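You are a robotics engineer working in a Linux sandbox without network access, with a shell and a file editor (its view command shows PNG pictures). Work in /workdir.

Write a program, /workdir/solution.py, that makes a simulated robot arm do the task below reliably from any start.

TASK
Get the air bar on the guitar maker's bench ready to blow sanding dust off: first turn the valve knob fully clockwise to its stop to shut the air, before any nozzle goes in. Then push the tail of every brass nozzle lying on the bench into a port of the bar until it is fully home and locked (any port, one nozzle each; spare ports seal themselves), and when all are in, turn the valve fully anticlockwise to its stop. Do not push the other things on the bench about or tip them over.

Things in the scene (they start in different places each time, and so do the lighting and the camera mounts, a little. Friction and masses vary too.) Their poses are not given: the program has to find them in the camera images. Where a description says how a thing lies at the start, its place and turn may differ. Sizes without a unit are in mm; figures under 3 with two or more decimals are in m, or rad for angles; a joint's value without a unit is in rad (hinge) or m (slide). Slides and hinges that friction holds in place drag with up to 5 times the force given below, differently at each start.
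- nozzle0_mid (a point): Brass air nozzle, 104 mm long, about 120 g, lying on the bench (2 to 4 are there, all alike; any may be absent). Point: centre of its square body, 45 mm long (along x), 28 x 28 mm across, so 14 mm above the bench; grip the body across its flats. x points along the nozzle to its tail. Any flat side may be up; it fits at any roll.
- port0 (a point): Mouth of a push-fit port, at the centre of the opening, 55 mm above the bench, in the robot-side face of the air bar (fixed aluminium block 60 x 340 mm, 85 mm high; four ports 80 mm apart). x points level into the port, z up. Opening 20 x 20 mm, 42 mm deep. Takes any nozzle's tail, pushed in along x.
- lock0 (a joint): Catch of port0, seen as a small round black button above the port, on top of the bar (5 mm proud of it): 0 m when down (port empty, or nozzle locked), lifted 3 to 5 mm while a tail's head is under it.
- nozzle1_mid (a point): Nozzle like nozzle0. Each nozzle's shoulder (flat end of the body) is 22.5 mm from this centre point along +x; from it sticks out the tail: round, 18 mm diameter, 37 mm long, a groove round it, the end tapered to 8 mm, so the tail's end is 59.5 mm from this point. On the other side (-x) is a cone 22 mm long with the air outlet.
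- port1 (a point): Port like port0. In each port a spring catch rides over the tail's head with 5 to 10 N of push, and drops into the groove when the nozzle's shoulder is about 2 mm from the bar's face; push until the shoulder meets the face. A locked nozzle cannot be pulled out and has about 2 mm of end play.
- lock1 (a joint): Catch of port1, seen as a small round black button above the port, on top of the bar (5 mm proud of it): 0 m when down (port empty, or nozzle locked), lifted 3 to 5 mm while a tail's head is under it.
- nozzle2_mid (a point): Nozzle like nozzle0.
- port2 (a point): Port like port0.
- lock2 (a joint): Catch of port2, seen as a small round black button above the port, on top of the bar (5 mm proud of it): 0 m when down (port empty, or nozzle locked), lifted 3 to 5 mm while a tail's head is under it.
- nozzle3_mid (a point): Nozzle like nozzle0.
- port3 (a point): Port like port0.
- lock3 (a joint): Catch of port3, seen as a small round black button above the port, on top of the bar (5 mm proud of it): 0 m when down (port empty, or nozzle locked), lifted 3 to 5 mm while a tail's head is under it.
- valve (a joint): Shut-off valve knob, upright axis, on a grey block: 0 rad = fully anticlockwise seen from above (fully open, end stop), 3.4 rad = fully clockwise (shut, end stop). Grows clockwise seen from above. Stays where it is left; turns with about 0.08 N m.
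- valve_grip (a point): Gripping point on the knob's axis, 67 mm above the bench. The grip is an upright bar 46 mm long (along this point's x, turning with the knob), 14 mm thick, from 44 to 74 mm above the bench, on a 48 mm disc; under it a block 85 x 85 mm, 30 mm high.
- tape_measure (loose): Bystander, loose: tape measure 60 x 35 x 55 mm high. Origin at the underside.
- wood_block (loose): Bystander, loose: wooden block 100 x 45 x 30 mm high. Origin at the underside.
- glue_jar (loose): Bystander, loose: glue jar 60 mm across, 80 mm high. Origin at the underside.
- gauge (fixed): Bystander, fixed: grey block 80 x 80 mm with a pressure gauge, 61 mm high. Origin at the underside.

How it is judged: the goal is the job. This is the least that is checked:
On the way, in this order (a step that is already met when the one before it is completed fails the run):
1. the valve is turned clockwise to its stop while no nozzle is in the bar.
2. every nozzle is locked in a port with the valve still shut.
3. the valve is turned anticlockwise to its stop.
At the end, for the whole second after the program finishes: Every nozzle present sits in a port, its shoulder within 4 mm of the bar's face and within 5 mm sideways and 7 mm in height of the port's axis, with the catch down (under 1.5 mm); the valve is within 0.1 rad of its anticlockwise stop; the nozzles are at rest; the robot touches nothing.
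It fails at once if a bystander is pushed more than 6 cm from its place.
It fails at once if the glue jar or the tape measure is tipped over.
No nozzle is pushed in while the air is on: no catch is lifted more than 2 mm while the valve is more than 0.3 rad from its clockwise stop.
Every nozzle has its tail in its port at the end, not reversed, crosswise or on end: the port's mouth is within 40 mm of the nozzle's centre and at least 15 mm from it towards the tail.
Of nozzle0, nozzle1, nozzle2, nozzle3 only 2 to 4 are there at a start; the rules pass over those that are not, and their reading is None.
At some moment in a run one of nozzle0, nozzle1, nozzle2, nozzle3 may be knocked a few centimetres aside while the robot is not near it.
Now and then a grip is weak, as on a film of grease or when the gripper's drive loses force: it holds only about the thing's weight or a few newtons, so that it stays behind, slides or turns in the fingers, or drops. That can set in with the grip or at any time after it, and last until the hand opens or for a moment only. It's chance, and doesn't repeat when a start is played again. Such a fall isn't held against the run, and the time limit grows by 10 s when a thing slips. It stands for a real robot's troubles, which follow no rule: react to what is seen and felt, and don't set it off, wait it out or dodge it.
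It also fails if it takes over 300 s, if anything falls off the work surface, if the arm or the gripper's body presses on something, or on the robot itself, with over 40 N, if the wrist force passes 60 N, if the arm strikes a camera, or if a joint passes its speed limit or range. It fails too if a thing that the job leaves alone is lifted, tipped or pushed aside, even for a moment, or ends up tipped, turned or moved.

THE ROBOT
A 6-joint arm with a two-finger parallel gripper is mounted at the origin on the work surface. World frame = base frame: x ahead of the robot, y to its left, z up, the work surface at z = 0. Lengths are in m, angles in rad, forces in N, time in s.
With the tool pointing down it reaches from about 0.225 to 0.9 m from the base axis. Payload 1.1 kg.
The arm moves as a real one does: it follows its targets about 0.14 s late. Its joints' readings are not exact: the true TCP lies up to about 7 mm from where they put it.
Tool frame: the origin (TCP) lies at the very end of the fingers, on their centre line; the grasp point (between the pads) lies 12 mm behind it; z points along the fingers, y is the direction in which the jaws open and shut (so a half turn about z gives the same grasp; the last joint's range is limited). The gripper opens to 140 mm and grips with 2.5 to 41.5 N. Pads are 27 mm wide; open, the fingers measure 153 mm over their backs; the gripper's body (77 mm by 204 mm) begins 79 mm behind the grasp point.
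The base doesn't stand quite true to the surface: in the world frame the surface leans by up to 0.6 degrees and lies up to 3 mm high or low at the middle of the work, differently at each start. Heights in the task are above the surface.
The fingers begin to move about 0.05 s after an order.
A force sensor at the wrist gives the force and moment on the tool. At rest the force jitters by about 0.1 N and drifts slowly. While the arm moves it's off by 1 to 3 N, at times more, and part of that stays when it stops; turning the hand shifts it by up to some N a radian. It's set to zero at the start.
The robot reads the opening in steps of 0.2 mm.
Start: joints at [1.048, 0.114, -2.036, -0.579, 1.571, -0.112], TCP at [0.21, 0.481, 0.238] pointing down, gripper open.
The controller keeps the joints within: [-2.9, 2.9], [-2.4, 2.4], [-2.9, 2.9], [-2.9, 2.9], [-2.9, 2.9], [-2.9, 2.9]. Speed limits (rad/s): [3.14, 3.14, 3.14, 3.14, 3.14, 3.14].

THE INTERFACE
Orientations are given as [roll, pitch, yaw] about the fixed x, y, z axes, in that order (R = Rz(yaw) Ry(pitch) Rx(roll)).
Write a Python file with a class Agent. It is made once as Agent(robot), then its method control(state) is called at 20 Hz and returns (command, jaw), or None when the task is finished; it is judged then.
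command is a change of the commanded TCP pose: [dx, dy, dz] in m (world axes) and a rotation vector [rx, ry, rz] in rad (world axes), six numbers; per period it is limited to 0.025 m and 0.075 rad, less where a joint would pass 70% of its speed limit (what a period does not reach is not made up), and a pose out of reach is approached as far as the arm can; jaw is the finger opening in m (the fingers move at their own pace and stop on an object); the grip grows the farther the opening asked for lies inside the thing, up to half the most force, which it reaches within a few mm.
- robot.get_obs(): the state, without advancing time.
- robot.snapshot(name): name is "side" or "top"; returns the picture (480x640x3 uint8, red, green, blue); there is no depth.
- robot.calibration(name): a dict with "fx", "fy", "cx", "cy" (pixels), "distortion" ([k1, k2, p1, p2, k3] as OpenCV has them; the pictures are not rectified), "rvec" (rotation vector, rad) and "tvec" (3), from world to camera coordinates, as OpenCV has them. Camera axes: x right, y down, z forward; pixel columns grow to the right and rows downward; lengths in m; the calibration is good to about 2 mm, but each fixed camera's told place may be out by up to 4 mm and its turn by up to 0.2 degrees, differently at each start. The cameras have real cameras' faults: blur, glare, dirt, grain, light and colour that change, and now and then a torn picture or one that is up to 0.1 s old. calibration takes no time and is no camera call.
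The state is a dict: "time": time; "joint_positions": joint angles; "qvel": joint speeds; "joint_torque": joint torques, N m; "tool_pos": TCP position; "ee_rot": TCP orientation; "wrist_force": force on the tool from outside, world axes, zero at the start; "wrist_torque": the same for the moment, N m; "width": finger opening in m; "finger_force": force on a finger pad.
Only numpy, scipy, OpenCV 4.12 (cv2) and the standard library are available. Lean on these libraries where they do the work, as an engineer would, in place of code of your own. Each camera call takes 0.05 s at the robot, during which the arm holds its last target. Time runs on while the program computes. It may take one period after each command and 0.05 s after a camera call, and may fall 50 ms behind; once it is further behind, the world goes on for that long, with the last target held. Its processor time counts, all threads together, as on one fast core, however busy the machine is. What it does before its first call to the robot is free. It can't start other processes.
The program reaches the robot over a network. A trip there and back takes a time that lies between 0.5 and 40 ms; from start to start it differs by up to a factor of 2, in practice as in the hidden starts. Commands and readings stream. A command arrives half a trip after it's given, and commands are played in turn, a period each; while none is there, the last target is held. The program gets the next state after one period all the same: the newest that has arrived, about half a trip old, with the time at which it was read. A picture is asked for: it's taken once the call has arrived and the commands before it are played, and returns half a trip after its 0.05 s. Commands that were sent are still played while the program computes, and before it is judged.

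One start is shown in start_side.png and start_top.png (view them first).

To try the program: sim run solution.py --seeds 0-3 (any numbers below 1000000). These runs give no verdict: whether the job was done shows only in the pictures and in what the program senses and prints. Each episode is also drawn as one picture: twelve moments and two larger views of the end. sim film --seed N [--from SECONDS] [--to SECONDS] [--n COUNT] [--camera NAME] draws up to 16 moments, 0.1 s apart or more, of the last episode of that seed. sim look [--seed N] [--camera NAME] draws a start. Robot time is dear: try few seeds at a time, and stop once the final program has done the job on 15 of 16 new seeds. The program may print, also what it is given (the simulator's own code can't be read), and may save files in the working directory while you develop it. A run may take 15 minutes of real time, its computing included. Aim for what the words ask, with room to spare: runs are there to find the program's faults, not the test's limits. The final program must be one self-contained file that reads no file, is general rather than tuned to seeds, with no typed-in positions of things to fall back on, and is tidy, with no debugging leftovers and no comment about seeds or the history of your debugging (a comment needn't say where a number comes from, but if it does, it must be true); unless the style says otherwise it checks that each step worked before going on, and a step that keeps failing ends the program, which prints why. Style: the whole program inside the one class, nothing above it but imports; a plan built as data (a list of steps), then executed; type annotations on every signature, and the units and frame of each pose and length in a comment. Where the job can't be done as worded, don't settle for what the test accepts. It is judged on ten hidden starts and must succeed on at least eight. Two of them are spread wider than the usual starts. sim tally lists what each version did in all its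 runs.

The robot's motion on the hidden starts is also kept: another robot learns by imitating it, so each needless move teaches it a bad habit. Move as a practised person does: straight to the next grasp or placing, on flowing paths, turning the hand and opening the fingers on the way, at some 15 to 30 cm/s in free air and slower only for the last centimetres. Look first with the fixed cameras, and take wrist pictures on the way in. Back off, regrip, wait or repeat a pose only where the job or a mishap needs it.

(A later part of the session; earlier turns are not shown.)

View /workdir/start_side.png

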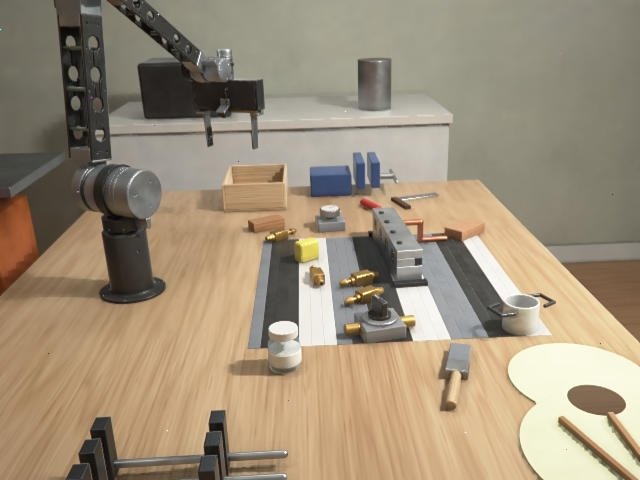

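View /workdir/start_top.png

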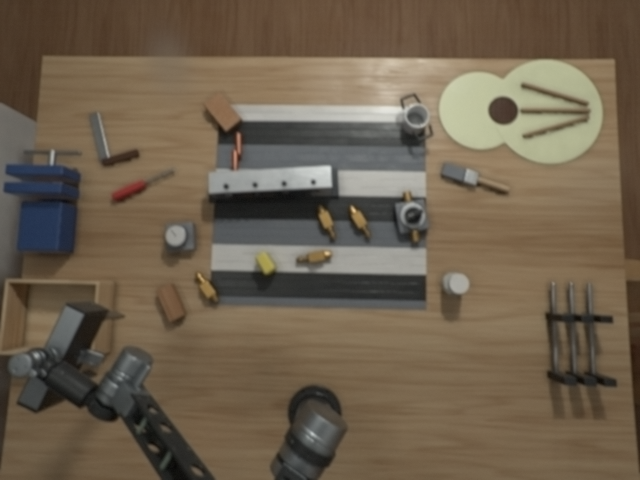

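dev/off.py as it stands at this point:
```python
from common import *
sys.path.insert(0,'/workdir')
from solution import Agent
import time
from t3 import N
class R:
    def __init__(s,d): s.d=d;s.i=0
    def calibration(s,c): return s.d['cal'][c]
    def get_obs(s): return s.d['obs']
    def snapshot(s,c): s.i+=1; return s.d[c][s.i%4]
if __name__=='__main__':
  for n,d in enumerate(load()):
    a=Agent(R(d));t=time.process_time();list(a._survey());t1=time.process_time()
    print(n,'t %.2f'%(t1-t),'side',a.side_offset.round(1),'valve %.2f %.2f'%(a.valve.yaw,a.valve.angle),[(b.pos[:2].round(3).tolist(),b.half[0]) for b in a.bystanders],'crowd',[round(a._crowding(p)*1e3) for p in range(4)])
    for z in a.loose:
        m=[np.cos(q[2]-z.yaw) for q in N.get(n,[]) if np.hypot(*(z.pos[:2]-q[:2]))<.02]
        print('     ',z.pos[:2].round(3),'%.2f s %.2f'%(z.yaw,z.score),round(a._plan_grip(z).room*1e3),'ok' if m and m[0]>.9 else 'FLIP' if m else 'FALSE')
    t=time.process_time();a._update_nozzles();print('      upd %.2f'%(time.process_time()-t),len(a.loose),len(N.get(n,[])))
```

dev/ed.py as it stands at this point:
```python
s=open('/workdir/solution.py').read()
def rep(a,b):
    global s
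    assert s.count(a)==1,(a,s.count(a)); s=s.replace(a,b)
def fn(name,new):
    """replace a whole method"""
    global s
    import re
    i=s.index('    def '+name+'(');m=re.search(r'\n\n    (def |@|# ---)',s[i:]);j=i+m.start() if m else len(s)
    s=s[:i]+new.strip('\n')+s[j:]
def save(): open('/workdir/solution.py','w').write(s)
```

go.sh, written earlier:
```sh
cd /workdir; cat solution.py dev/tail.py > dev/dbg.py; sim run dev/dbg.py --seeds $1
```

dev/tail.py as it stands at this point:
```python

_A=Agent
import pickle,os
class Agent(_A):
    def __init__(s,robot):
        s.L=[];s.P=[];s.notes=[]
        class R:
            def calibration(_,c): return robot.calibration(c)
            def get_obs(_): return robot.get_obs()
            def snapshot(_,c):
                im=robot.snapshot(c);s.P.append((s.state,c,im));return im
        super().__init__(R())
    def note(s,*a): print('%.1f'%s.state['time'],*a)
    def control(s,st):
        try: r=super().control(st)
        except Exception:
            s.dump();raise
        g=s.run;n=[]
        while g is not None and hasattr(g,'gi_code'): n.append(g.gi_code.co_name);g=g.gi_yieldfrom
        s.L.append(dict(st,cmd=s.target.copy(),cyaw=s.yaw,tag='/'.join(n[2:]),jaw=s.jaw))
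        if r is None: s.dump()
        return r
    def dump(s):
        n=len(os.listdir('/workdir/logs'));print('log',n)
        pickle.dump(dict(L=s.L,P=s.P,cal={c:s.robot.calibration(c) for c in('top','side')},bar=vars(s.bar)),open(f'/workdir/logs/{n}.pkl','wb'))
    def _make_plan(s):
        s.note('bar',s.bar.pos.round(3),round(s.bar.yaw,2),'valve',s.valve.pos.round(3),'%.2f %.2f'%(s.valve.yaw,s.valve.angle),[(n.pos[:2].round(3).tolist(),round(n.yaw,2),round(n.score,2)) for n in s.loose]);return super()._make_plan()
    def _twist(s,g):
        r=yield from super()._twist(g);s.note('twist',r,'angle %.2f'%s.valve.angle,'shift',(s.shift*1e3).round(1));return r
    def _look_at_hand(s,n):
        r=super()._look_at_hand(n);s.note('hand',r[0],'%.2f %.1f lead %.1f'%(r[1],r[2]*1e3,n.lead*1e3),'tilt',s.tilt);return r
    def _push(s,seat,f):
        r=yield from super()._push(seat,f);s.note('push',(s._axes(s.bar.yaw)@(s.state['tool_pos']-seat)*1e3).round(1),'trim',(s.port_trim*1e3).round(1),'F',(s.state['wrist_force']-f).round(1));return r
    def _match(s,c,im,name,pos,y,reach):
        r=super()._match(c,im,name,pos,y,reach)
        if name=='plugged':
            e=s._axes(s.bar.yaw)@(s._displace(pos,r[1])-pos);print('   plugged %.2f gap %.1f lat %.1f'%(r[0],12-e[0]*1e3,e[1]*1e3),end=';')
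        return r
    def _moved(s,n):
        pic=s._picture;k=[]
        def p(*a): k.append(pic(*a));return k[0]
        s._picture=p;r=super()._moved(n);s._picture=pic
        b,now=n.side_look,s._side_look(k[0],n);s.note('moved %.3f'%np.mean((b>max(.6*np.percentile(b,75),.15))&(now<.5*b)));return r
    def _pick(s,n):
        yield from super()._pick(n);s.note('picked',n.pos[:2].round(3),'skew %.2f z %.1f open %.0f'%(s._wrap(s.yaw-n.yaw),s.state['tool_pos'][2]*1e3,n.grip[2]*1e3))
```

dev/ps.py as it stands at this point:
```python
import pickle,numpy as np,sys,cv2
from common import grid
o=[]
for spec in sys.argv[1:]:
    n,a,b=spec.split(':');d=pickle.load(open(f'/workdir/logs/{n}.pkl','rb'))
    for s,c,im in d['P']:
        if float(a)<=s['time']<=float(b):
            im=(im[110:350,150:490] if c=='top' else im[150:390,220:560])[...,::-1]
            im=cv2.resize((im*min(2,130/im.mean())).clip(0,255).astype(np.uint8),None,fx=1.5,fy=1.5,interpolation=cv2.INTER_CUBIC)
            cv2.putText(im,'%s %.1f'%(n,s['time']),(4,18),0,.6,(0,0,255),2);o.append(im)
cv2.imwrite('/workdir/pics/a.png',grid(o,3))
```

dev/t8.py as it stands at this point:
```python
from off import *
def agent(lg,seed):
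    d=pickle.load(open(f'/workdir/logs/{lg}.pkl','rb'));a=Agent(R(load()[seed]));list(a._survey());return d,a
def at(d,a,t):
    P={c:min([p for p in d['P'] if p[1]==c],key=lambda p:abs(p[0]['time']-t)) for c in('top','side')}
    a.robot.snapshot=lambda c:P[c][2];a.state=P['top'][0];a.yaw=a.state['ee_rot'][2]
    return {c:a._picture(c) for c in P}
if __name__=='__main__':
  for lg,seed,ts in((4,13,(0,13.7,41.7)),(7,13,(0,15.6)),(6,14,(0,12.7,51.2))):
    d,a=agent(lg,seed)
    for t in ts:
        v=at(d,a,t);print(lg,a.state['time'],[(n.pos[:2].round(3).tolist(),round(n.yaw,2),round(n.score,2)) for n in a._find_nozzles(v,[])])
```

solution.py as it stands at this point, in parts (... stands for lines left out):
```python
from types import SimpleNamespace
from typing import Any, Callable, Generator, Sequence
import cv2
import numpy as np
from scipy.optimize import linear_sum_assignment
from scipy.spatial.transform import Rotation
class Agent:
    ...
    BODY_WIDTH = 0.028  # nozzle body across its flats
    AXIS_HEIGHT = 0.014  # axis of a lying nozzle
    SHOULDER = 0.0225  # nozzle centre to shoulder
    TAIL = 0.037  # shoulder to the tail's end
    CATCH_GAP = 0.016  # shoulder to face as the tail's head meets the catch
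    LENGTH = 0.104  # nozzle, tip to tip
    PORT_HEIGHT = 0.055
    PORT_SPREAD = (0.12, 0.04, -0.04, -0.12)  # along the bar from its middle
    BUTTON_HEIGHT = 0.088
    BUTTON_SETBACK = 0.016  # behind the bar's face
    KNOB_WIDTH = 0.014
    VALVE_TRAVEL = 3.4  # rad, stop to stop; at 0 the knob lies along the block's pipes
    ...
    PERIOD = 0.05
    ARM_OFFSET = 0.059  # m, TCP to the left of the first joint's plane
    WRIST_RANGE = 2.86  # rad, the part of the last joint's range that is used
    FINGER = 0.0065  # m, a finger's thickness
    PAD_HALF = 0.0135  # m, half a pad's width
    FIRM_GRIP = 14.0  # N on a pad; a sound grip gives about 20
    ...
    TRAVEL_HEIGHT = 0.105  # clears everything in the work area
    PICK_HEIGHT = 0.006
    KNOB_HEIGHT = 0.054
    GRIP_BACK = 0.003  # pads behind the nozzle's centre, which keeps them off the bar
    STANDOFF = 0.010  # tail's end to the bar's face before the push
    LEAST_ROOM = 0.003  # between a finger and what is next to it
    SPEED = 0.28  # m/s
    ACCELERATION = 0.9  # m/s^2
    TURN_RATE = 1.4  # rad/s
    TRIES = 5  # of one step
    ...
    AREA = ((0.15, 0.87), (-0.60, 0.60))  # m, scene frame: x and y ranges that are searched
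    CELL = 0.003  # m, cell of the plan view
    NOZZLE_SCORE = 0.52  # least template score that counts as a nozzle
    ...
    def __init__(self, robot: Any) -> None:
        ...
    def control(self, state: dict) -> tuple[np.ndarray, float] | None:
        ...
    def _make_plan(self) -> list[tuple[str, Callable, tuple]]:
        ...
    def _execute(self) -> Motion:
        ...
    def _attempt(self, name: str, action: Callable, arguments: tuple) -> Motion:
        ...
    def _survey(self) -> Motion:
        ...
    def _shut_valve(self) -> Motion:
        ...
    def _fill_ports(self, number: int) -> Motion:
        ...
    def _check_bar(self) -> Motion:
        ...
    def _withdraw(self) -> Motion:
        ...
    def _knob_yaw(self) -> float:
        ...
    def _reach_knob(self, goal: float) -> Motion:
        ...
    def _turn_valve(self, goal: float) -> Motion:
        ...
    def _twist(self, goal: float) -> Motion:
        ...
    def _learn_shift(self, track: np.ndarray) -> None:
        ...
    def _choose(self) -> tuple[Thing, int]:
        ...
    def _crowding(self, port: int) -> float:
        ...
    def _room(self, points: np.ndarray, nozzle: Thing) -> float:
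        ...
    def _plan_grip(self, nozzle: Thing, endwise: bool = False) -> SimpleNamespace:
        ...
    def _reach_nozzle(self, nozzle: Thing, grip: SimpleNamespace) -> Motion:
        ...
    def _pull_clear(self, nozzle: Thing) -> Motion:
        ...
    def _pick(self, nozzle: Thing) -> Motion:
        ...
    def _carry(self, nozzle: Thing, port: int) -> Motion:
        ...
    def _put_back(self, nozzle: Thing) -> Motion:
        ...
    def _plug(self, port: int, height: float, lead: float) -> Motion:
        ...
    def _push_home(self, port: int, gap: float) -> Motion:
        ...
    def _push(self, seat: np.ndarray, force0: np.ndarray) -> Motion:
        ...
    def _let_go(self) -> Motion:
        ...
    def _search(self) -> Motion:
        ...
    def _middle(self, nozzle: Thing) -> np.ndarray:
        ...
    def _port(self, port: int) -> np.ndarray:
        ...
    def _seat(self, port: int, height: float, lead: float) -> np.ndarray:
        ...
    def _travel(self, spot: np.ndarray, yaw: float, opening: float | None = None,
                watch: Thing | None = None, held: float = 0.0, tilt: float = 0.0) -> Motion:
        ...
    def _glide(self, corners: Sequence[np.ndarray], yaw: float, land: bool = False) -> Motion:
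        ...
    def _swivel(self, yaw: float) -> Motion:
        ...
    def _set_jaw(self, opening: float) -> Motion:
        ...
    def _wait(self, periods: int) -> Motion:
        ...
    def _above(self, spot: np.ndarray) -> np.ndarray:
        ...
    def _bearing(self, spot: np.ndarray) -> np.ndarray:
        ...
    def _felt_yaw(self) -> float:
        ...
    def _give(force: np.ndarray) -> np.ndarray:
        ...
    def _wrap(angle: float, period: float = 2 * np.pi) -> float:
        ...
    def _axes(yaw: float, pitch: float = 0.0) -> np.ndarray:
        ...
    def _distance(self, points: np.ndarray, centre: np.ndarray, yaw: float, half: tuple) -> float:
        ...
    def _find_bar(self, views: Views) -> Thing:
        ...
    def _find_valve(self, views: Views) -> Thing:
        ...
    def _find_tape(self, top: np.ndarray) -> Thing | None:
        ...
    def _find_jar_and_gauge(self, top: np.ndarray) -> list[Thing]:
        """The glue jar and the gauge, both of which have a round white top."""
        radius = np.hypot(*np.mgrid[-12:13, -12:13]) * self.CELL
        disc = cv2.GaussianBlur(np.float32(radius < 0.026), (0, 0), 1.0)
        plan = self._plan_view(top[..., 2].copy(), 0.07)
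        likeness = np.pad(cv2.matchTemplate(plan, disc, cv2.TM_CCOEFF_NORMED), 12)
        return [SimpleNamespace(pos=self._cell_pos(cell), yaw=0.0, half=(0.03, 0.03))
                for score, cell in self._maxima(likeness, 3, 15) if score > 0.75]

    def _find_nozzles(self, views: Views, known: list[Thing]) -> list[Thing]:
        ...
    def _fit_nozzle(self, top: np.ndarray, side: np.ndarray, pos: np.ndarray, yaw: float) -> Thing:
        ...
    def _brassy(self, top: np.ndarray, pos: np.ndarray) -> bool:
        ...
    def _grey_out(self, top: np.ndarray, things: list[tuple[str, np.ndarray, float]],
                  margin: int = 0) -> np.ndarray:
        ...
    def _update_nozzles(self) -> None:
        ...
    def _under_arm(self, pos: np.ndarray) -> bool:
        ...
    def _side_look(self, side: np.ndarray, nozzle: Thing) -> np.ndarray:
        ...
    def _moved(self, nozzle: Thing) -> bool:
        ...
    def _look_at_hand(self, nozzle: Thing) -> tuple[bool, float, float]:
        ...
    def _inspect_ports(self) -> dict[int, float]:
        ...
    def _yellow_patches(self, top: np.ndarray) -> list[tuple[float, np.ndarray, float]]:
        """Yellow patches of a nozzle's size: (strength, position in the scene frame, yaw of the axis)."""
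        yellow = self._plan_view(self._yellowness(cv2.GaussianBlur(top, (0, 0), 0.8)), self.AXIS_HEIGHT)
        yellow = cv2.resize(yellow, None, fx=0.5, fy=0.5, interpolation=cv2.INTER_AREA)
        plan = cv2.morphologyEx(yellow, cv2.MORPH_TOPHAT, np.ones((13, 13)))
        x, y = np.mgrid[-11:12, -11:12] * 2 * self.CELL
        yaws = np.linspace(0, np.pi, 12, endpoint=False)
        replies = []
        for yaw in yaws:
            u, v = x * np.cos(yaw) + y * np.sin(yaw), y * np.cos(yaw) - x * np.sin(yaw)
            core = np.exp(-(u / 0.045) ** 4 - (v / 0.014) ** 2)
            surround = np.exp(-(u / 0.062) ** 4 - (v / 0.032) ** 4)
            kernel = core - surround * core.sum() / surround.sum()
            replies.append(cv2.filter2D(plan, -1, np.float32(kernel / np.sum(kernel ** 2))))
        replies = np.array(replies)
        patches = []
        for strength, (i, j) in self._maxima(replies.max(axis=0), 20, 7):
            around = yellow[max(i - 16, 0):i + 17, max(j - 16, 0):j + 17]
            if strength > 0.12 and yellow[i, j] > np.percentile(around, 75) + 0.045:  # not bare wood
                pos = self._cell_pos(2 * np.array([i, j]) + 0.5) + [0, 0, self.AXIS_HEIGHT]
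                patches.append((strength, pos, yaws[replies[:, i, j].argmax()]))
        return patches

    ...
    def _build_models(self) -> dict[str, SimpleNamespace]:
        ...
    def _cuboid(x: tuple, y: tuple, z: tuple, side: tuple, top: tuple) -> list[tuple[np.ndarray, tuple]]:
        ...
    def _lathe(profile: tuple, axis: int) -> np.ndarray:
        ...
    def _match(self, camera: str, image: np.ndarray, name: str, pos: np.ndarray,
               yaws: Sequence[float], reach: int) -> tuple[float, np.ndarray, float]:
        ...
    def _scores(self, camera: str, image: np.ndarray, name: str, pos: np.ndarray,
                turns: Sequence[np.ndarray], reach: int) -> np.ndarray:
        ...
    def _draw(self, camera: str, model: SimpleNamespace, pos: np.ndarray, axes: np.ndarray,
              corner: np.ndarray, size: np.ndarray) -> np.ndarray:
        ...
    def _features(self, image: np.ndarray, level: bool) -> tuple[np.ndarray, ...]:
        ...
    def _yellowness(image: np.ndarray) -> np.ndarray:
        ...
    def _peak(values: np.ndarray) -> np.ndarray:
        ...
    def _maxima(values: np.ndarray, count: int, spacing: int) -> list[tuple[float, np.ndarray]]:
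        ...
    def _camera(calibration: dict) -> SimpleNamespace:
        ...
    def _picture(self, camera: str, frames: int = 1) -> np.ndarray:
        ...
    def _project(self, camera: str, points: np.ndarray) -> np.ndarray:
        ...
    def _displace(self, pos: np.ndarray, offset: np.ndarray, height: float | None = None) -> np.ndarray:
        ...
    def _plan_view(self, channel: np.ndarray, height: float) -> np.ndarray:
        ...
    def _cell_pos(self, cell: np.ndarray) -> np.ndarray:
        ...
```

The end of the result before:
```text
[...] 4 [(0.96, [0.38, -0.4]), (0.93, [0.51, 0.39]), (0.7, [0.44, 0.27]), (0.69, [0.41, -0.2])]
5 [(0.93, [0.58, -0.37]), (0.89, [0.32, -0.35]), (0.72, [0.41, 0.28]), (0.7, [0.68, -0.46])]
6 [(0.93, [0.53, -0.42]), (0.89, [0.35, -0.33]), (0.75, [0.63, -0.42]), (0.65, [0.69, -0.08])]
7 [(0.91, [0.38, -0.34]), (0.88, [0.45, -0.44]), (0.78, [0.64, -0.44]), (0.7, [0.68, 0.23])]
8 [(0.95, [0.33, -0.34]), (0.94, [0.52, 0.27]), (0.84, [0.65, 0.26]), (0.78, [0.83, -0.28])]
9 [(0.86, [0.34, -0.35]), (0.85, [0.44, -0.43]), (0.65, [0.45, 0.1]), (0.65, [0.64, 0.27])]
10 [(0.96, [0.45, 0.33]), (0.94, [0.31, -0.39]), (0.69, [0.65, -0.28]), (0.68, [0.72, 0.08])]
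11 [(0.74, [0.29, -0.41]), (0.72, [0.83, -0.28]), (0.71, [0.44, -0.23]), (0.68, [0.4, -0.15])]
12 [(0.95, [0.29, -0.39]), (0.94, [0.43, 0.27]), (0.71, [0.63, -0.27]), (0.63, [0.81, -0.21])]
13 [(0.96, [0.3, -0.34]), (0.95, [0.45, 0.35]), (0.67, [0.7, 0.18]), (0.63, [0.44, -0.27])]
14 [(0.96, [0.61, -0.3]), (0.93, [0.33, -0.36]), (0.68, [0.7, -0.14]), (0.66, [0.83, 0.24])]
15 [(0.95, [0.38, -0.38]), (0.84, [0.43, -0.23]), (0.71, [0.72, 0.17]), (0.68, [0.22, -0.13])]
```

```bash
cd /workdir/dev; cat > t11.py <<'E'
from off import *
T=[];F=[]
for n,d in enumerate(load()):
  for k in range(2):
    a=Agent(R(d));top=a._picture('top',1+2*k)
    yellow = a._plan_view(a._yellowness(cv2.GaussianBlur(top, (0, 0), 0.8)), a.AXIS_HEIGHT)
    yellow = cv2.resize(yellow, None, fx=0.5, fy=0.5, interpolation=cv2.INTER_AREA)
    op=cv2.morphologyEx(yellow, cv2.MORPH_OPEN, np.ones((13, 13)))
    W=[cv2.dilate(op,np.ones((s,s))) for s in(25,35,45)]
    cell=lambda p:tuple(np.round(((np.array(p[:2])-[.15,-.6])/.003-.5)/2).astype(int))
    for q in N[n]: c=cell(q);T.append([n,yellow[c]]+[yellow[c]-w[c] for w in W])
    for p in {0:[(.505,.325),(.359,-.317)],1:[(.512,.322)],3:[(.494,-.316)],4:[(.493,.327),(.386,-.35)],5:[(.557,-.316)],9:[(.574,.327)],10:[(.511,-.319)],13:[(.367,-.32),(.487,-.337)],14:[(.454,.329)],15:[(.372,-.318)]}.get(n,[]):
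        c=cell(p);F.append([n,yellow[c]]+[yellow[c]-w[c] for w in W])
np.set_printoptions(precision=3,suppress=True)
T=np.array(T);print(T[np.argsort(T[:,4])][:8]);print(np.array(F).max(0))
E
python3 t11.py
```

```text
[[3.    0.233 0.213 0.077 0.068]
 [3.    0.227 0.209 0.206 0.068]
 [3.    0.228 0.209 0.208 0.069]
 [3.    0.235 0.213 0.079 0.07 ]
 [5.    0.236 0.08  0.074 0.074]
 [5.    0.236 0.08  0.074 0.074]
 [9.    0.231 0.225 0.223 0.079]
 [9.    0.233 0.227 0.225 0.085]]
[15.     0.2    0.027  0.026  0.025]
```

```bash
cd /workdir/dev; cat > e4.py <<'E'
from ed import *
rep("self._maxima(likeness, 3, 15) if score > 0.75]","self._maxima(likeness, 2, 15) if score > 0.8]")
rep('''        plan = cv2.morphologyEx(yellow, cv2.MORPH_TOPHAT, np.ones((13, 13)))
''','''        ground = cv2.morphologyEx(yellow, cv2.MORPH_OPEN, np.ones((13, 13)))
        wood = cv2.dilate(ground, np.ones((35, 35)))  # how yellow the bench is round about
''')
rep("cv2.filter2D(plan, -1,","cv2.filter2D(yellow - ground, -1,")
rep('''            around = yellow[max(i - 16, 0):i + 17, max(j - 16, 0):j + 17]
            if strength > 0.12 and yellow[i, j] > np.percentile(around, 75) + 0.045:  # not bare wood
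''','''            if strength > 0.12 and yellow[i, j] > wood[i, j] + 0.04:
''')
save()
E
python3 e4.py; OMP_NUM_THREADS=1 python3 off.py | grep -E "FALSE|FLIP|upd" | tr '\n' ' '
python3 - <<'E'
s=open('tail.py').read()
s=s.replace("s.P.append((s.state,c,im))","s.P.append((s.state,c,im))").replace("P=s.P,","P=[(a,b,cv2.imencode('.png',c,[cv2.IMWRITE_PNG_COMPRESSION,1])[1]) for a,b,c in s.P[:70]],").replace("n.lead","n.grip.lead").replace("n.grip[2]","n.grip.opening")
s=s.replace("if name=='plugged':","if name=='plugged' and r[0]>.5:").replace("s.note('moved %.3f'%np.mean((b>max(.6*np.percentile(b,75),.15))&(now<.5*b)))","v=np.mean((b>max(.6*np.percentile(b,75),.15))&(now<.5*b));v>.005 and s.note('moved %.3f'%v)").replace("        pic=s._picture;k=[]","        if n.side_look is None: return False\n        pic=s._picture;k=[]")
s+='''    def _pull_clear(s,n):
        s.note('pull clear',n.pos.round(3));yield from super()._pull_clear(n);s.note('to',n.pos.round(3))
    def _swivel(s,y):
        if abs(y-s.yaw)>.001: s.note('swivel %.2f width %.1f'%(y-s.yaw,s.state['width']*1e3))
        yield from super()._swivel(y)
'''
open('tail.py','w').write(s)
s=open('ps.py').read().replace("            im=(im[110","            im=cv2.imdecode(im,1) if im.ndim<3 else im\n            im=(im[110");open('ps.py','w').write(s)
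s=open('t8.py').read().replace("lambda c:P[c][2]","lambda c:cv2.imdecode(P[c][2],1) if P[c][2].ndim<3 else P[c][2]");open('t8.py','w').write(s)
E
bash go.sh 12,14,11,9
```

```text
      upd 0.09 2 2       upd 0.10 4 4       upd 0.10 3 3       upd 0.09 3 3       upd 0.10 4 4       upd 0.09 3 3       upd 0.11 4 4       upd 0.09 2 2       upd 0.09 2 2       upd 0.09 3 3       upd 0.10 3 3       upd 0.08 2 2       upd 0.09 4 4       upd 0.10 4 4       upd 0.08 4 4       upd 0.06 2 2 seed 12: ran (77.88 s, 1.36 s of it while the program computed)
  peaks (forces smoothed over 0.04 s; joint_speed as a share of its limit): {'wrist_N': 40.47, 'joint_speed': 0.58}
  printed:
    0.1 bar [ 0.652 -0.059  0.   ] -0.1 valve [ 0.423 -0.442  0.   ] -0.40 1.35 [([0.539, 0.024], 5.32, 0.74), ([0.514, 0.173], 0.79, 0.74), ([0.558, -0.157], 4.11, 0.76), ([0.469, -0.022], 2.29, 0.67)]
    8.0 twist True angle 3.41 shift [-1.5 -4.5  0. ]
    11.3 picked [ 0.558 -0.157] skew 0.00 z 6.7 open 54
    14.0 hand False 0.00 -1.1 lead 3.0 tilt 0.0
    16.6 push [-0.3 -2.3 -0.4] trim [0. 0. 0.] F [-19.7   2.9   7.4]
    19.0 s, plug in nozzle 2: the hand met something on its way
       plugged 0.69 gap 2.2 lat -0.7;23.8 picked [0.514 0.173] skew 0.00 z 6.5 open 54
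    25.8 hand False 0.00 -2.0 lead 3.0 tilt 0.0
    28.2 push [-1.7  0.2  0.6] trim [-0.2 -1.8 -0.2] F [-23.9   0.8  13.9]
    31.3 s, plug in nozzle 3: the hand met something on its way
       plugged 0.70 gap -0.1 lat -0.7;   plugged 0.69 gap 2.0 lat -0.6;33.0 pull clear [0.549 0.027 0.014]
    38.1 to [ 0.462 -0.023  0.014]
    41.0 picked [ 0.462 -0.023] skew -0.00 z 5.3 open 54
    42.9 hand False 0.00 -3.3 lead 3.0 tilt 0.0
    45.5 push [-0.4  0.4  0.6] trim [-1.  -1.7  0.1] F [-25.4   2.5  14.9]
    49.5 s, plug in nozzle 4: the fingers got no firm grip on the nozzle's flats
       plugged 0.71 gap 2.1 lat -1.3;   plugged 0.70 gap 2.6 lat -0.1;   plugged 0.69 gap 2.3 lat -0.6;51.0 pull clear [ 0.538 -0.012  0.014]
    55.8 to [ 0.503 -0.032  0.014]
    58.6 picked [ 0.503 -0.032] skew -0.00 z 5.4 open 54
    61.6 hand False 0.00 -3.3 lead 3.0 tilt 0.0
    64.2 push [-0.6  0.3  0.2] trim [-1.2 -1.4  0.4] F [-21.    1.7   8.9]
       plugged 0.70 gap 1.8 lat -1.4;   plugged 0.71 gap 1.2 lat -0.6;   plugged 0.70 gap 2.3 lat 0.0;   plugged 0.70 gap 0.7 lat -0.4;70.1 twist False angle 0.80 shift [-1.5 -4.5  0. ]
    75.0 twist True angle -0.02 shift [-1.7 -4.8  0. ]
    Done: 4 nozzles are locked in and the air is on.
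    log 10
seed 14: stopped at 300.01 s: out of time (300.01 s, 0.37 s of it while the program computed)
  peaks (forces smoothed over 0.04 s; joint_speed as a share of its limit): {'wrist_N': 31.32, 'joint_speed': 0.57}
  printed:
    0.1 bar [0.649 0.005 0.   ] 0.12 valve [0.428 0.393 0.   ] 0.34 1.91 [([0.554, -0.118], 5.27, 0.75), ([0.49, 0.144], 3.42, 0.71), ([0.438, -0.025], 4.63, 0.7), ([0.352, -0.274], 2.91, 0.69)]
    5.0 twist True angle 3.42 shift [ 5.4 -3.4  0. ]
    9.0 swivel 0.07 width 29.3
    9.6 swivel -0.07 width 55.8
    10.2 picked [0.49  0.144] skew 0.16 z 6.7 open 58
    13.4 hand False 0.00 2.5 lead 3.0 tilt 0.0
    15.9 push [-1.5 -4.   0.4] trim [0. 0. 0.] F [-17.9  -2.6   5.6]
    19.0 picked [ 0.554 -0.118] skew 0.00 z 7.1 open 54
    21.0 hand False 0.00 3.1 lead 3.0 tilt 0.0
    23.3 push [-0.6 -1.1 -1.2] trim [-0.8 -3.2  0.2] F [-23.4  -1.5  12.7]
    28.0 picked [ 0.352 -0.274] skew -0.00 z 7.1 open 54
    31.8 hand False 0.00 3.9 lead 3.0 tilt 0.0
    34.1 push [-2.6 -0.7  2.3] trim [-1.  -4.1 -0.4] F [-18.1  -1.5   4.9]
    38.2 s, plug in nozzle 4: the fingers got no firm grip on the nozzle's flats
       plugged 0.69 gap 3.4 lat -0.1;   plugged 0.71 gap 3.6 lat -0.7;   plugged 0.68 gap 2.6 lat -1.1;43.6 picked [ 0.439 -0.023] skew 0.00 z 7.1 open 54
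    46.1 hand False 0.00 3.9 lead 3.0 tilt 0.15
    48.4 push [-0.4  0.2 -0.5] trim [-2.4 -4.7  0.8] F [-22.4  -2.7  11.2]
       plugged 0.69 gap 3.5 lat -0.2;   plugged 0.69 gap 3.5 lat -0.9;   plugged 0.71 gap 3.7 lat -0.8;   plugged 0.68 gap 2.7 lat -1.0;55.2 twist False angle -0.01 shift [ 5.4 -3.4  0. ]
    56.0 twist False angle -0.02 shift [ 5.4 -3.4  0. ]
    56.8 twist False angle -0.03 shift [ 5.4 -3.4  0. ]
    57.5 twist False angle -0.03 shift [ 5.4 -3.4  0. ]
    58.3 twist False angle -0.03 shift [ 5.4 -3.4  0. ]
    59.0 twist False angle -0.03 shift [ 5.4 -3.4  0. ]
    59.8 twist False angle -0.03 shift [ 5.4 -3.4  0. ]
    60.5 twist False angle -0.02 shift [ 5.4 -3.4  0. ]
    61.3 twist False angle -0.02 shift [ 5.4 -3.4  0. ]
    62.0 twist False angle -0.02 shift [ 5.4 -3.4  0. ]
    62.9 twist False angle -0.03 shift [ 5.4 -3.4  0. ]
    63.6 twist False angle -0.03 shift [ 5.4 -3.4  0. ]
    64.3 twist False angle -0.03 shift [ 5.4 -3.4  0. ]
    65.1 twist False angle -0.03 shift [ 5.4 -3.4  0. ]
    65.8 twist False angle -0.03 shift [ 5.4 -3.4  0. ]
    66.6 twist False angle -0.02 shift [ 5.4 -3.4  0. ]
    67.3 twist False angle -0.02 shift [ 5.4 -3.4  0. ]
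    68.1 twist False angle -0.02 shift [ 5.4 -3.4  0. ]
    68.8 twist False angle -0.02 shift [ 5.4 -3.4  0. ]
    69.7 twist False angle -0.03 shift [ 5.4 -3.4  0. ]
    70.4 twist False angle -0.03 shift [ 5.4 -3.4  0. ]
    71.2 twist False angle -0.03 shift [ 5.4 -3.4  0. ]
    71.9 twist False angle -0.03 shift [ 5.4 -3.4  0. ]
    72.7 twist False angle -0.03 shift [ 5.4 -3.4  0. ]
    73.4 twist False angle -0.03 shift [ 5.4 -3.4  0. ]
    74.2 twist False angle -0.02 shift [ 5.4 -3.4  0. ]
    74.9 twist False angle -0.02 shift [ 5.4 -3.4  0. ]
    75.7 twist False angle -0.02 shift [ 5.4 -3.4  0. ]
    76.5 twist False angle -0.03 shift [ 5.4 -3.4  0. ]
    77.2 twist False angle -0.03 shift [ 5.4 -3.4  0. ]
    78.0 twist False angle -0.03 shift [ 5.4 -3.4  0. ]
    78.7 twist False angle -0.03 shift [ 5.4 -3.4  0. ]
    79.5 twist False angle -0.03 shift [ 5.4 -3.4  0. ]
    80.2 twist False angle -0.02 shift [ 5.4 -3.4  0. ]
    81.0 twist False angle -0.02 shift [ 5.4 -3.4  0. ]
    81.7 twist False angle -0.02 shift [ 5.4 -3.4  0. ]
    82.5 twist False angle -0.02 shift [ 5.4 -3.4  0. ]
    83.2 twist False angle -0.03 shift [ 5.4 -3.4  0. ]
    84.0 twist False angle -0.03 shift [ 5.4 -3.4  0. ]
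    84.8 twist False angle -0.03 shift [ 5.4 -3.4  0. ]
    85.5 twist False angle -0.03 shift [ 5.4 -3.4  0. ]
    86.2 twist False angle -0.03 shift [ 5.4 -3.4  0. ]
    87.0 twist False angle -0.03 shift [ 5.4 -3.4  0. ]
    87.8 twist False angle -0.02 shift [ 5.4 -3.4  0. ]
    88.5 twist False angle -0.02 shift [ 5.4 -3.4  0. ]
    89.2 twist False angle -0.02 shift [ 5.4 -3.4  0. ]
    90.0 twist False angle -0.03 shift [ 5.4 -3.4  0. ]
    90.8 twist False angle -0.03 shift [ 5.4 -3.4  0. ]
    91.5 twist False angle -0.03 shift [ 5.4 -3.4  0. ]
    92.3 twist False angle -0.03 shift [ 5.4 -3.4  0. ]
    93.0 twist False angle -0.03 shift [ 5.4 -3.4  0. ]
    93.8 twist False angle -0.03 shift [ 5.4 -3.4  0. ]
    94.5 twist False angle -0.03 shift [ 5.4 -3.4  0. ]
    95.3 twist False angle -0.02 shift [ 5.4 -3.4  0. ]
    96.0 twist False angle -0.02 shift [ 5.4 -3.4  0. ]
    96.8 twist False angle -0.02 shift [ 5.4 -3.4  0. ]
    97.6 twist False angle -0.03 shift [ 5.4 -3.4  0. ]
    98.3 twist False angle -0.03 shift [ 5.4 -3.4  0. ]
    99.1 twist False angle -0.03 shift [ 5.4 -3.4  0. ]
    99.8 twist False angle -0.03 shift [ 5.4 -3.4  0. ]
    100.6 twist False angle -0.03 shift [ 5.4 -3.4  0. ]
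    101.3 twist False angle -0.02 shift [ 5.4 -3.4  0. ]
    102.1 twist False angle -0.02 shift [ 5.4 -3.4  0. ]
    102.8 twist False angle -0.02 shift [ 5.4 -3.4  0. ]
    103.7 twist False angle -0.03 shift [ 5.4 -3.4  0. ]
    104.4 twist False angle -0.03 shift [ 5.4 -3.4  0. ]
    105.2 twist False angle -0.03 shift [ 5.4 -3.4  0. ]
    105.9 twist False angle -0.03 shift [ 5.4 -3.4  0. ]
    106.7 twist False angle -0.03 shift [ 5.4 -3.4  0. ]
    107.4 twist False angle -0.03 shift [ 5.4 -3.4  0. ]
    108.2 twist False angle -0.03 shift [ 5.4 -3.4  0. ]
    108.9 twist False angle -0.02 shift [ 5.4 -3.4  0. ]
    109.7 twist False angle -0.02 shift [ 5.4 -3.4  0. ]
    110.4 twist False angle -0.02 shift [ 5.4 -3.4  0. ]
    111.2 twist False angle -0.02 shift [ 5.4 -3.4  0. ]
    112.0 twist False angle -0.03 shift [ 5.4 -3.4  0. ]
    112.7 twist False angle -0.03 shift [ 5.4 -3.4  0. ]
    113.5 twist False angle -0.03 shift [ 5.4 -3.4  0. ]
    114.2 twist False angle -0.03 shift [ 5.4 -3.4  0. ]
    115.0 twist False angle -0.03 shift [ 5.4 -3.4  0. ]
    115.7 twist False angle -0.03 shift [ 5.4 -3.4  0. ]
    116.5 twist False angle -0.02 shift [ 5.4 -3.4  0. ]
    117.2 twist False angle -0.02 shift [ 5.4 -3.4  0. ]
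    118.0 twist False angle -0.02 shift [ 5.4 -3.4  0. ]
    118.8 twist False angle -0.03 shift [ 5.4 -3.4  0. ]
    119.5 twist False angle -0.03 shift [ 5.4 -3.4  0. ]
    120.2 twist False angle -0.03 shift [ 5.4 -3.4  0. ]
    121.0 twist False angle -0.03 shift [ 5.4 -3.4  0. ]
    121.8 twist False angle -0.03 shift [ 5.4 -3.4  0. ]
    122.5 twist False angle -0.03 shift [ 5.4 -3.4  0. ]
    123.2 twist False angle -0.03 shift [ 5.4 -3.4  0. ]
    124.0 twist False angle -0.02 shift [ 5.4 -3.4  0. ]
    124.8 twist False angle -0.02 shift [ 5.4 -3.4  0. ]
    125.5 twist False angle -0.02 shift [ 5.4 -3.4  0. ]
    126.3 twist False angle -0.03 shift [ 5.4 -3.4  0. ]
    127.0 twist False angle -0.03 shift [ 5.4 -3.4  0. ]
    127.8 twist False angle -0.03 shift [ 5.4 -3.4  0. ]
    128.6 twist False angle -0.03 shift [ 5.4 -3.4  0. ]
    129.3 twist False angle -0.03 shift [ 5.4 -3.4  0. ]
    130.1 twist False angle -0.03 shift [ 5.4 -3.4  0. ]
    130.8 twist False angle -0.02 shift [ 5.4 -3.4  0. ]
    131.6 twist False angle -0.02 shift [ 5.4 -3.4  0. ]
    132.3 twist False angle -0.03 shift [ 5.4 -3.4  0. ]
    133.1 twist False angle -0.03 shift [ 5.4 -3.4  0. ]
    133.8 twist False angle -0.03 shift [ 5.4 -3.4  0. ]
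    134.6 twist False angle -0.03 shift [ 5.4 -3.4  0. ]
    135.3 twist False angle -0.03 shift [ 5.4 -3.4  0. ]
    136.1 twist False angle -0.03 shift [ 5.4 -3.4  0. ]
    136.8 twist False angle -0.02 shift [ 5.4 -3.4  0. ]
    137.6 twist False angle -0.02 shift [ 5.4 -3.4  0. ]
    138.4 twist False angle -0.03 shift [ 5.4 -3.4  0. ]
    139.2 twist False angle -0.03 shift [ 5.4 -3.4  0. ]
    139.9 twist False angle -0.03 shift [ 5.4 -3.4  0. ]
    140.7 twist False angle -0.03 shift [ 5.4 -3.4  0. ]
    141.4 twist False angle -0.03 shift [ 5.4 -3.4  0. ]
    142.2 twist False angle -0.03 shift [ 5.4 -3.4  0. ]
    142.9 twist False angle -0.02 shift [ 5.4 -3.4  0. ]
    143.7 twist False angle -0.02 shift [ 5.4 -3.4  0. ]
    144.4 twist False angle -0.03 shift [ 5.4 -3.4  0. ]
    145.2 twist False angle -0.03 shift [ 5.4 -3.4  0. ]
    145.9 twist False angle -0.03 shift [ 5.4 -3.4  0. ]
    146.7 twist False angle -0.03 shift [ 5.4 -3.4  0. ]
    147.4 twist False angle -0.03 shift [ 5.4 -3.4  0. ]
    148.2 twist False angle -0.03 shift [ 5.4 -3.4  0. ]
    148.9 twist False angle -0.03 shift [ 5.4 -3.4  0. ]
    149.7 twist False angle -0.02 shift [ 5.4 -3.4  0. ]
    150.4 twist False angle -0.02 shift [ 5.4 -3.4  0. ]
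    151.2 twist False angle -0.03 shift [ 5.4 -3.4  0. ]
    152.0 twist False angle -0.03 shift [ 5.4 -3.4  0. ]
    152.8 twist False angle -0.03 shift [ 5.4 -3.4  0. ]
    153.5 twist False angle -0.03 shift [ 5.4 -3.4  0. ]
    154.2 twist False angle -0.03 shift [ 5.4 -3.4  0. ]
    155.0 twist False angle -0.03 shift [ 5.4 -3.4  0. ]
    155.8 twist False angle -0.03 shift [ 5.4 -3.4  0. ]
    156.5 twist False angle -0.02 shift [ 5.4 -3.4  0. ]
    157.2 twist False angle -0.02 shift [ 5.4 -3.4  0. ]
    158.0 twist False angle -0.02 shift [ 5.4 -3.4  0. ]
    158.8 twist False angle -0.03 shift [ 5.4 -3.4  0. ]
    159.6 twist False angle -0.03 shift [ 5.4 -3.4  0. ]
    160.3 twist False angle -0.03 shift [ 5.4 -3.4  0. ]
    161.1 twist False angle -0.03 shift [ 5.4 -3.4  0. ]
    161.8 twist False angle -0.03 shift [ 5.4 -3.4  0. ]
    162.6 twist False angle -0.02 shift [ 5.4 -3.4  0. ]
    163.3 twist False angle -0.02 shift [ 5.4 -3.4  0. ]
    164.1 twist False angle -0.02 shift [ 5.4 -3.4  0. ]
    164.8 twist False angle -0.03 shift [ 5.4 -3.4  0. ]
    165.6 twist False angle -0.03 shift [ 5.4 -3.4  0. ]
    166.3 twist False angle -0.03 shift [ 5.4 -3.4  0. ]
    167.1 twist False angle -0.03 shift [ 5.4 -3.4  0. ]
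    167.8 twist False angle -0.03 shift [ 5.4 -3.4  0. ]
    168.6 twist False angle -0.03 shift [ 5.4 -3.4  0. ]
    169.3 twist False angle -0.02 shift [ 5.4 -3.4  0. ]
    170.1 twist False angle -0.02 shift [ 5.4 -3.4  0. ]
    170.8 twist False angle -0.02 shift [ 5.4 -3.4  0. ]
    171.7 twist False angle -0.03 shift [ 5.4 -3.4  0. ]
    172.4 twist False angle -0.03 shift [ 5.4 -3.4  0. ]
    173.2 twist False angle -0.03 shift [ 5.4 -3.4  0. ]
    173.9 twist False angle -0.03 shift [ 5.4 -3.4  0. ]
    174.7 twist False angle -0.03 shift [ 5.4 -3.4  0. ]
    175.4 twist False angle -0.02 shift [ 5.4 -3.4  0. ]
    176.2 twist False angle -0.02 shift [ 5.4 -3.4  0. ]
    176.9 twist False angle -0.02 shift [ 5.4 -3.4  0. ]
    177.7 twist False angle -0.03 shift [ 5.4 -3.4  0. ]
    178.4 twist False angle -0.03 shift [ 5.4 -3.4  0. ]
    179.2 twist False angle -0.03 shift [ 5.4 -3.4  0. ]
    179.9 twist False angle -0.03 shift [ 5.4 -3.4  0. ]
    180.7 twist False angle -0.03 shift [ 5.4 -3.4  0. ]
    181.4 twist False angle -0.03 shift [ 5.4 -3.4  0. ]
    182.2 twist False angle -0.02 shift [ 5.4 -3.4  0. ]
    182.9 twist False angle -0.02 shift [ 5.4 -3.4  0. ]
    183.7 twist False angle -0.02 shift [ 5.4 -3.4  0. ]
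    184.5 twist False angle -0.03 shift [ 5.4 -3.4  0. ]
    185.2 twist False angle -0.03 shift [ 5.4 -3.4  0. ]
    186.0 twist False angle -0.03 shift [ 5.4 -3.4  0. ]
    186.8 twist False angle -0.03 shift [ 5.4 -3.4  0. ]
    187.5 twist False angle -0.03 shift [ 5.4 -3.4  0. ]
    188.2 twist False angle -0.03 shift [ 5.4 -3.4  0. ]
    189.0 twist False angle -0.02 shift [ 5.4 -3.4  0. ]
    189.8 twist False angle -0.02 shift [ 5.4 -3.4  0. ]
    190.5 twist False angle -0.02 shift [ 5.4 -3.4  0. ]
    191.3 twist False angle -0.03 shift [ 5.4 -3.4  0. ]
    192.1 twist False angle -0.03 shift [ 5.4 -3.4  0. ]
    192.8 twist False angle -0.03 shift [ 5.4 -3.4  0. ]
    193.6 twist False angle -0.03 shift [ 5.4 -3.4  0. ]
    194.3 twist False angle -0.03 shift [ 5.4 -3.4  0. ]
    195.1 twist False angle -0.02 shift [ 5.4 -3.4  0. ]
    195.8 twist False angle -0.02 shift [ 5.4 -3.4  0. ]
    196.6 twist False angle -0.02 shift [ 5.4 -3.4  0. ]
    197.3 twist False angle -0.03 shift [ 5.4 -3.4  0. ]
    198.1 twist False angle -0.03 shift [ 5.4 -3.4  0. ]
    198.8 twist False angle -0.03 shift [ 5.4 -3.4  0. ]
    199.6 twist False angle -0.03 shift [ 5.4 -3.4  0. ]
    200.3 twist False angle -0.03 shift [ 5.4 -3.4  0. ]
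    201.1 twist False angle -0.03 shift [ 5.4 -3.4  0. ]
    201.8 twist False angle -0.02 shift [ 5.4 -3.4  0. ]
    202.6 twist False angle -0.02 shift [ 5.4 -3.4  0. ]
    203.3 twist False angle -0.02 shift [ 5.4 -3.4  0. ]
    204.2 twist False angle -0.03 shift [ 5.4 -3.4  0. ]
    204.9 twist False angle -0.03 shift [ 5.4 -3.4  0. ]
    205.7 twist False angle -0.03 shift [ 5.4 -3.4  0. ]
    206.4 twist False angle -0.03 shift [ 5.4 -3.4  0. ]
    207.2 twist False angle -0.03 shift [ 5.4 -3.4  0. ]
    207.9 twist False angle -0.03 shift [ 5.4 -3.4  0. ]
    208.7 twist False angle -0.02 shift [ 5.4 -3.4  0. ]
    209.4 twist False angle -0.02 shift [ 5.4 -3.4  0. ]
    210.2 twist False angle -0.02 shift [ 5.4 -3.4  0. ]
    210.9 twist False angle -0.03 shift [ 5.4 -3.4  0. ]
    211.7 twist False angle -0.03 shift [ 5.4 -3.4  0. ]
    212.4 twist False angle -0.03 shift [ 5.4 -3.4  0. ]
    213.2 twist False angle -0.03 shift [ 5.4 -3.4  0. ]
    213.9 twist False angle -0.03 shift [ 5.4 -3.4  0. ]
    214.7 twist False angle -0.03 shift [ 5.4 -3.4  0. ]
    215.4 twist False angle -0.02 shift [ 5.4 -3.4  0. ]
    216.2 twist False angle -0.02 shift [ 5.4 -3.4  0. ]
    216.9 twist False angle -0.02 shift [ 5.4 -3.4  0. ]
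    217.8 twist False angle -0.03 shift [ 5.4 -3.4  0. ]
    218.5 twist False angle -0.03 shift [ 5.4 -3.4  0. ]
    219.2 twist False angle -0.03 shift [ 5.4 -3.4  0. ]
    220.0 twist False angle -0.03 shift [ 5.4 -3.4  0. ]
    220.8 twist False angle -0.03 shift [ 5.4 -3.4  0. ]
    221.5 twist False angle -0.03 shift [ 5.4 -3.4  0. ]
    222.2 twist False angle -0.02 shift [ 5.4 -3.4  0. ]
    223.0 twist False angle -0.02 shift [ 5.4 -3.4  0. ]
    223.8 twist False angle -0.03 shift [ 5.4 -3.4  0. ]
    224.6 twist False angle -0.03 shift [ 5.4 -3.4  0. ]
    225.3 twist False angle -0.03 shift [ 5.4 -3.4  0. ]
    226.1 twist False angle -0.03 shift [ 5.4 -3.4  0. ]
    226.8 twist False angle -0.03 shift [ 5.4 -3.4  0. ]
    227.6 twist False angle -0.03 shift [ 5.4 -3.4  0. ]
    228.3 twist False angle -0.02 shift [ 5.4 -3.4  0. ]
    229.1 twist False angle -0.02 shift [ 5.4 -3.4  0. ]
    229.8 twist False angle -0.02 shift [ 5.4 -3.4  0. ]
    230.6 twist False angle -0.03 shift [ 5.4 -3.4  0. ]
    231.3 twist False angle -0.03 shift [ 5.4 -3.4  0. ]
    232.1 twist False angle -0.03 shift [ 5.4 -3.4  0. ]
    232.8 twist False angle -0.03 shift [ 5.4 -3.4  0. ]
    233.6 twist False angle -0.03 shift [ 5.4 -3.4  0. ]
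    234.3 twist False angle -0.03 shift [ 5.4 -3.4  0. ]
    235.1 twist False angle -0.02 shift [ 5.4 -3.4  0. ]
    235.8 twist False angle -0.02 shift [ 5.4 -3.4  0. ]
    236.6 twist False angle -0.02 shift [ 5.4 -3.4  0. ]
    237.4 twist False angle -0.03 shift [ 5.4 -3.4  0. ]
    238.2 twist False angle -0.03 shift [ 5.4 -3.4  0. ]
    238.9 twist False angle -0.03 shift [ 5.4 -3.4  0. ]
    239.7 twist False angle -0.03 shift [ 5.4 -3.4  0. ]
    240.4 twist False angle -0.03 shift [ 5.4 -3.4  0. ]
    241.2 twist False angle -0.03 shift [ 5.4 -3.4  0. ]
    241.9 twist False angle -0.02 shift [ 5.4 -3.4  0. ]
    242.7 twist False angle -0.02 shift [ 5.4 -3.4  0. ]
    243.4 twist False angle -0.02 shift [ 5.4 -3.4  0. ]
    244.2 twist False angle -0.03 shift [ 5.4 -3.4  0. ]
    244.9 twist False angle -0.03 shift [ 5.4 -3.4  0. ]
    245.7 twist False angle -0.03 shift [ 5.4 -3.4  0. ]
    246.4 twist False angle -0.03 shift [ 5.4 -3.4  0. ]
    247.2 twist False angle -0.03 shift [ 5.4 -3.4  0. ]
    247.9 twist False angle -0.03 shift [ 5.4 -3.4  0. ]
    248.7 twist False angle -0.02 shift [ 5.4 -3.4  0. ]
    249.4 twist False angle -0.02 shift [ 5.4 -3.4  0. ]
    250.2 twist False angle -0.03 shift [ 5.4 -3.4  0. ]
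    251.0 twist False angle -0.03 shift [ 5.4 -3.4  0. ]
    251.8 twist False angle -0.03 shift [ 5.4 -3.4  0. ]
    252.5 twist False angle -0.03 shift [ 5.4 -3.4  0. ]
    253.2 twist False angle -0.03 shift [ 5.4 -3.4  0. ]
    254.0 twist False angle -0.03 shift [ 5.4 -3.4  0. ]
    254.8 twist False angle -0.02 shift [ 5.4 -3.4  0. ]
    255.5 twist False angle -0.02 shift [ 5.4 -3.4  0. ]
    256.2 twist False angle -0.02 shift [ 5.4 -3.4  0. ]
    257.1 twist False angle -0.03 shift [ 5.4 -3.4  0. ]
    257.8 twist False angle -0.03 shift [ 5.4 -3.4  0. ]
    258.6 twist False angle -0.03 shift [ 5.4 -3.4  0. ]
    259.3 twist False angle -0.03 shift [ 5.4 -3.4  0. ]
    260.1 twist False angle -0.03 shift [ 5.4 -3.4  0. ]
    260.8 twist False angle -0.03 shift [ 5.4 -3.4  0. ]
    261.6 twist False angle -0.02 shift [ 5.4 -3.4  0. ]
    262.3 twist False angle -0.02 shift [ 5.4 -3.4  0. ]
    263.1 twist False angle -0.02 shift [ 5.4 -3.4  0. ]
    263.9 twist False angle -0.03 shift [ 5.4 -3.4  0. ]
    264.6 twist False angle -0.03 shift [ 5.4 -3.4  0. ]
    265.4 twist False angle -0.03 shift [ 5.4 -3.4  0. ]
    266.1 twist False angle -0.03 shift [ 5.4 -3.4  0. ]
    266.9 twist False angle -0.03 shift [ 5.4 -3.4  0. ]
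    267.6 twist False angle -0.03 shift [ 5.4 -3.4  0. ]
    268.4 twist False angle -0.02 shift [ 5.4 -3.4  0. ]
    269.1 twist False angle -0.02 shift [ 5.4 -3.4  0. ]
    269.9 twist False angle -0.02 shift [ 5.4 -3.4  0. ]
    270.6 twist False angle -0.03 shift [ 5.4 -3.4  0. ]
    271.4 twist False angle -0.03 shift [ 5.4 -3.4  0. ]
    272.1 twist False angle -0.03 shift [ 5.4 -3.4  0. ]
    272.9 twist False angle -0.03 shift [ 5.4 -3.4  0. ]
    273.6 twist False angle -0.03 shift [ 5.4 -3.4  0. ]
    274.4 twist False angle -0.03 shift [ 5.4 -3.4  0. ]
    275.1 twist False angle -0.02 shift [ 5.4 -3.4  0. ]
    275.9 twist False angle -0.02 shift [ 5.4 -3.4  0. ]
    276.6 twist False angle -0.02 shift [ 5.4 -3.4  0. ]
    277.4 twist False angle -0.03 shift [ 5.4 -3.4  0. ]
    278.2 twist False angle -0.03 shift [ 5.4 -3.4  0. ]
    278.9 twist False angle -0.03 shift [ 5.4 -3.4  0. ]
    279.7 twist False angle -0.03 shift [ 5.4 -3.4  0. ]
    280.4 twist False angle -0.03 shift [ 5.4 -3.4  0. ]
    281.2 twist False angle -0.03 shift [ 5.4 -3.4  0. ]
    281.9 twist False angle -0.02 shift [ 5.4 -3.4  0. ]
    282.7 twist False angle -0.02 shift [ 5.4 -3.4  0. ]
    283.4 twist False angle -0.02 shift [ 5.4 -3.4  0. ]
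    284.2 twist False angle -0.03 shift [ 5.4 -3.4  0. ]
    285.0 twist False angle -0.03 shift [ 5.4 -3.4  0. ]
    285.8 twist False angle -0.03 shift [ 5.4 -3.4  0. ]
    286.5 twist False angle -0.03 shift [ 5.4 -3.4  0. ]
    287.2 twist False angle -0.03 shift [ 5.4 -3.4  0. ]
    288.0 twist False angle -0.03 shift [ 5.4 -3.4  0. ]
    288.8 twist False angle -0.02 shift [ 5.4 -3.4  0. ]
    289.5 twist False angle -0.02 shift [ 5.4 -3.4  0. ]
    290.2 twist False angle -0.02 shift [ 5.4 -3.4  0. ]
    291.1 twist False angle -0.03 shift [ 5.4 -3.4  0. ]
    291.8 twist False angle -0.03 shift [ 5.4 -3.4  0. ]
    292.6 twist False angle -0.03 shift [ 5.4 -3.4  0. ]
    293.3 twist False angle -0.03 shift [ 5.4 -3.4  0. ]
    294.1 twist False angle -0.03 shift [ 5.4 -3.4  0. ]
    294.8 twist False angle -0.03 shift [ 5.4 -3.4  0. ]
    295.6 twist False angle -0.02 shift [ 5.4 -3.4  0. ]
    296.3 twist False angle -0.02 shift [ 5.4 -3.4  0. ]
    297.1 twist False angle -0.02 shift [ 5.4 -3.4  0. ]
    297.9 twist False angle -0.03 shift [ 5.4 -3.4  0. ]
    298.6 twist False angle -0.03 shift [ 5.4 -3.4  0. ]
    299.4 twist False angle -0.03 shift [ 5.4 -3.4  0. ]
seed 11: ran (42.14 s, 0.55 s of it while the program computed)
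  peaks (forces smoothed over 0.04 s; joint_speed as a share of its limit): {'wrist_N': 30.58, 'joint_speed': 0.65}
  printed:
    0.1 bar [ 0.626 -0.096  0.   ] -0.15 valve [0.417 0.264 0.   ] -0.75 1.35 [([0.57, -0.046], 4.3, 0.77), ([0.432, -0.134], 2.51, 0.69)]
    5.7 twist True angle 3.46 shift [7.8 0.7 0. ]
    9.1 picked [ 0.57  -0.046] skew 0.00 z 6.5 open 54
    11.6 hand False 0.00 4.6 lead 3.0 tilt 0.0
    14.1 push [-1.  -5.4 -0.6] trim [0. 0. 0.] F [-18.    1.7   6.4]
    18.0 swivel -0.11 width 29.9
    18.6 swivel 0.11 width 54.3
    19.3 picked [ 0.432 -0.134] skew -0.07 z 6.2 open 56
    22.4 hand False 0.00 1.2 lead 3.0 tilt 0.0
    24.8 push [ 1.8 -1.2  0.9] trim [-0.5 -4.3 -0.3] F [-18.4   2.    6.1]
       plugged 0.72 gap 2.3 lat -3.0;   plugged 0.70 gap 2.1 lat -1.7;32.2 s, check the bar: the fingers got no firm grip on the nozzle's flats
       plugged 0.72 gap 2.2 lat -2.9;   plugged 0.70 gap 2.1 lat -1.7;39.5 twist True angle -0.03 shift [8.5 0.7 0. ]
    Done: 2 nozzles are locked in and the air is on.
    log 9
seed 9: ran (82.1 s, 0.91 s of it while the program computed)
  peaks (forces smoothed over 0.04 s; joint_speed as a share of its limit): {'wrist_N': 25.4, 'joint_speed': 0.6}
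  printed:
    0.1 bar [0.647 0.015 0.   ] 0.09 valve [0.547 0.394 0.   ] 0.68 2.26 [([0.462, 0.16], 3.53, 0.69), ([0.466, -0.184], 1.26, 0.69), ([0.469, -0.301], 4.14, 0.62)]
    5.3 twist True angle 3.46 shift [-1.7 -2.5  0. ]
    9.4 picked [0.462 0.16 ] skew 0.10 z 6.9 open 57
    12.7 hand False 0.00 3.5 lead 3.0 tilt 0.0
    14.8 push [-2.2 -1.8 -1.4] trim [0. 0. 0.] F [-21.5  -5.2  12.6]
    18.2 picked [ 0.466 -0.184] skew -0.00 z 6.8 open 54
    18.9 s, plug in nozzle 2: the nozzle slipped out of the fingers
       plugged 0.70 gap 3.1 lat -0.9;23.1 picked [ 0.466 -0.183] skew 0.00 z 6.8 open 54
    25.3 hand True 0.00 -0.5 lead 3.0 tilt 0.0
    25.3 hand True 0.00 -0.4 lead 3.0 tilt 0.0
    27.9 s, plug in nozzle 2: the nozzle is the wrong way round
    32.0 picked [ 0.469 -0.172] skew -0.00 z 6.8 open 54
    34.7 hand False -0.45 14.6 lead 3.0 tilt 0.0
    34.7 hand False -0.45 14.6 lead 3.0 tilt 0.0
    37.8 s, plug in nozzle 2: the nozzle sits askew in the fingers
       plugged 0.69 gap 3.1 lat -0.6;42.0 picked [ 0.469 -0.301] skew 0.00 z 6.8 open 54
    42.7 s, plug in nozzle 2: the nozzle slipped out of the fingers
       plugged 0.67 gap 3.1 lat -0.6;46.9 picked [ 0.466 -0.19 ] skew 0.00 z 6.8 open 54
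    49.8 hand False 0.00 3.2 lead 3.0 tilt 0.0
    52.0 push [-1.5 -0.9 -1.6] trim [-1.1 -1.5 -0.7] F [-22.5  -1.4  13.3]
    56.0 picked [ 0.425 -0.264] skew 0.00 z 6.9 open 54
    59.3 hand False 0.00 3.9 lead 3.0 tilt 0.0
    61.5 push [-0.1 -0.4 -0.9] trim [-1.8 -2.2 -1.5] F [-20.9  -0.7  11.3]
       plugged 0.68 gap 3.1 lat -0.8;   plugged 0.70 gap 2.1 lat -1.2;   plugged 0.69 gap 2.8 lat 0.0;68.8 s, check the bar: the fingers got no firm grip on the nozzle's flats
       plugged 0.69 gap 3.0 lat -0.5;   plugged 0.71 gap 2.1 lat -1.1;   plugged 0.68 gap 2.8 lat -0.0;74.7 twist False angle 0.39 shift [-1.7 -2.5  0. ]
    79.2 twist True angle -0.03 shift [-1.6 -3.   0. ]
    Done: 3 nozzles are locked in and the air is on.
    log 11
seed 9 drawn, picture: /workdir/pics/film_30_9.png
seed 11 drawn, picture: /workdir/pics/film_30_11.png
seed 12 drawn, picture: /workdir/pics/film_30_12.png
seed 14 drawn, picture: /workdir/pics/film_30_14.png
4 run
```

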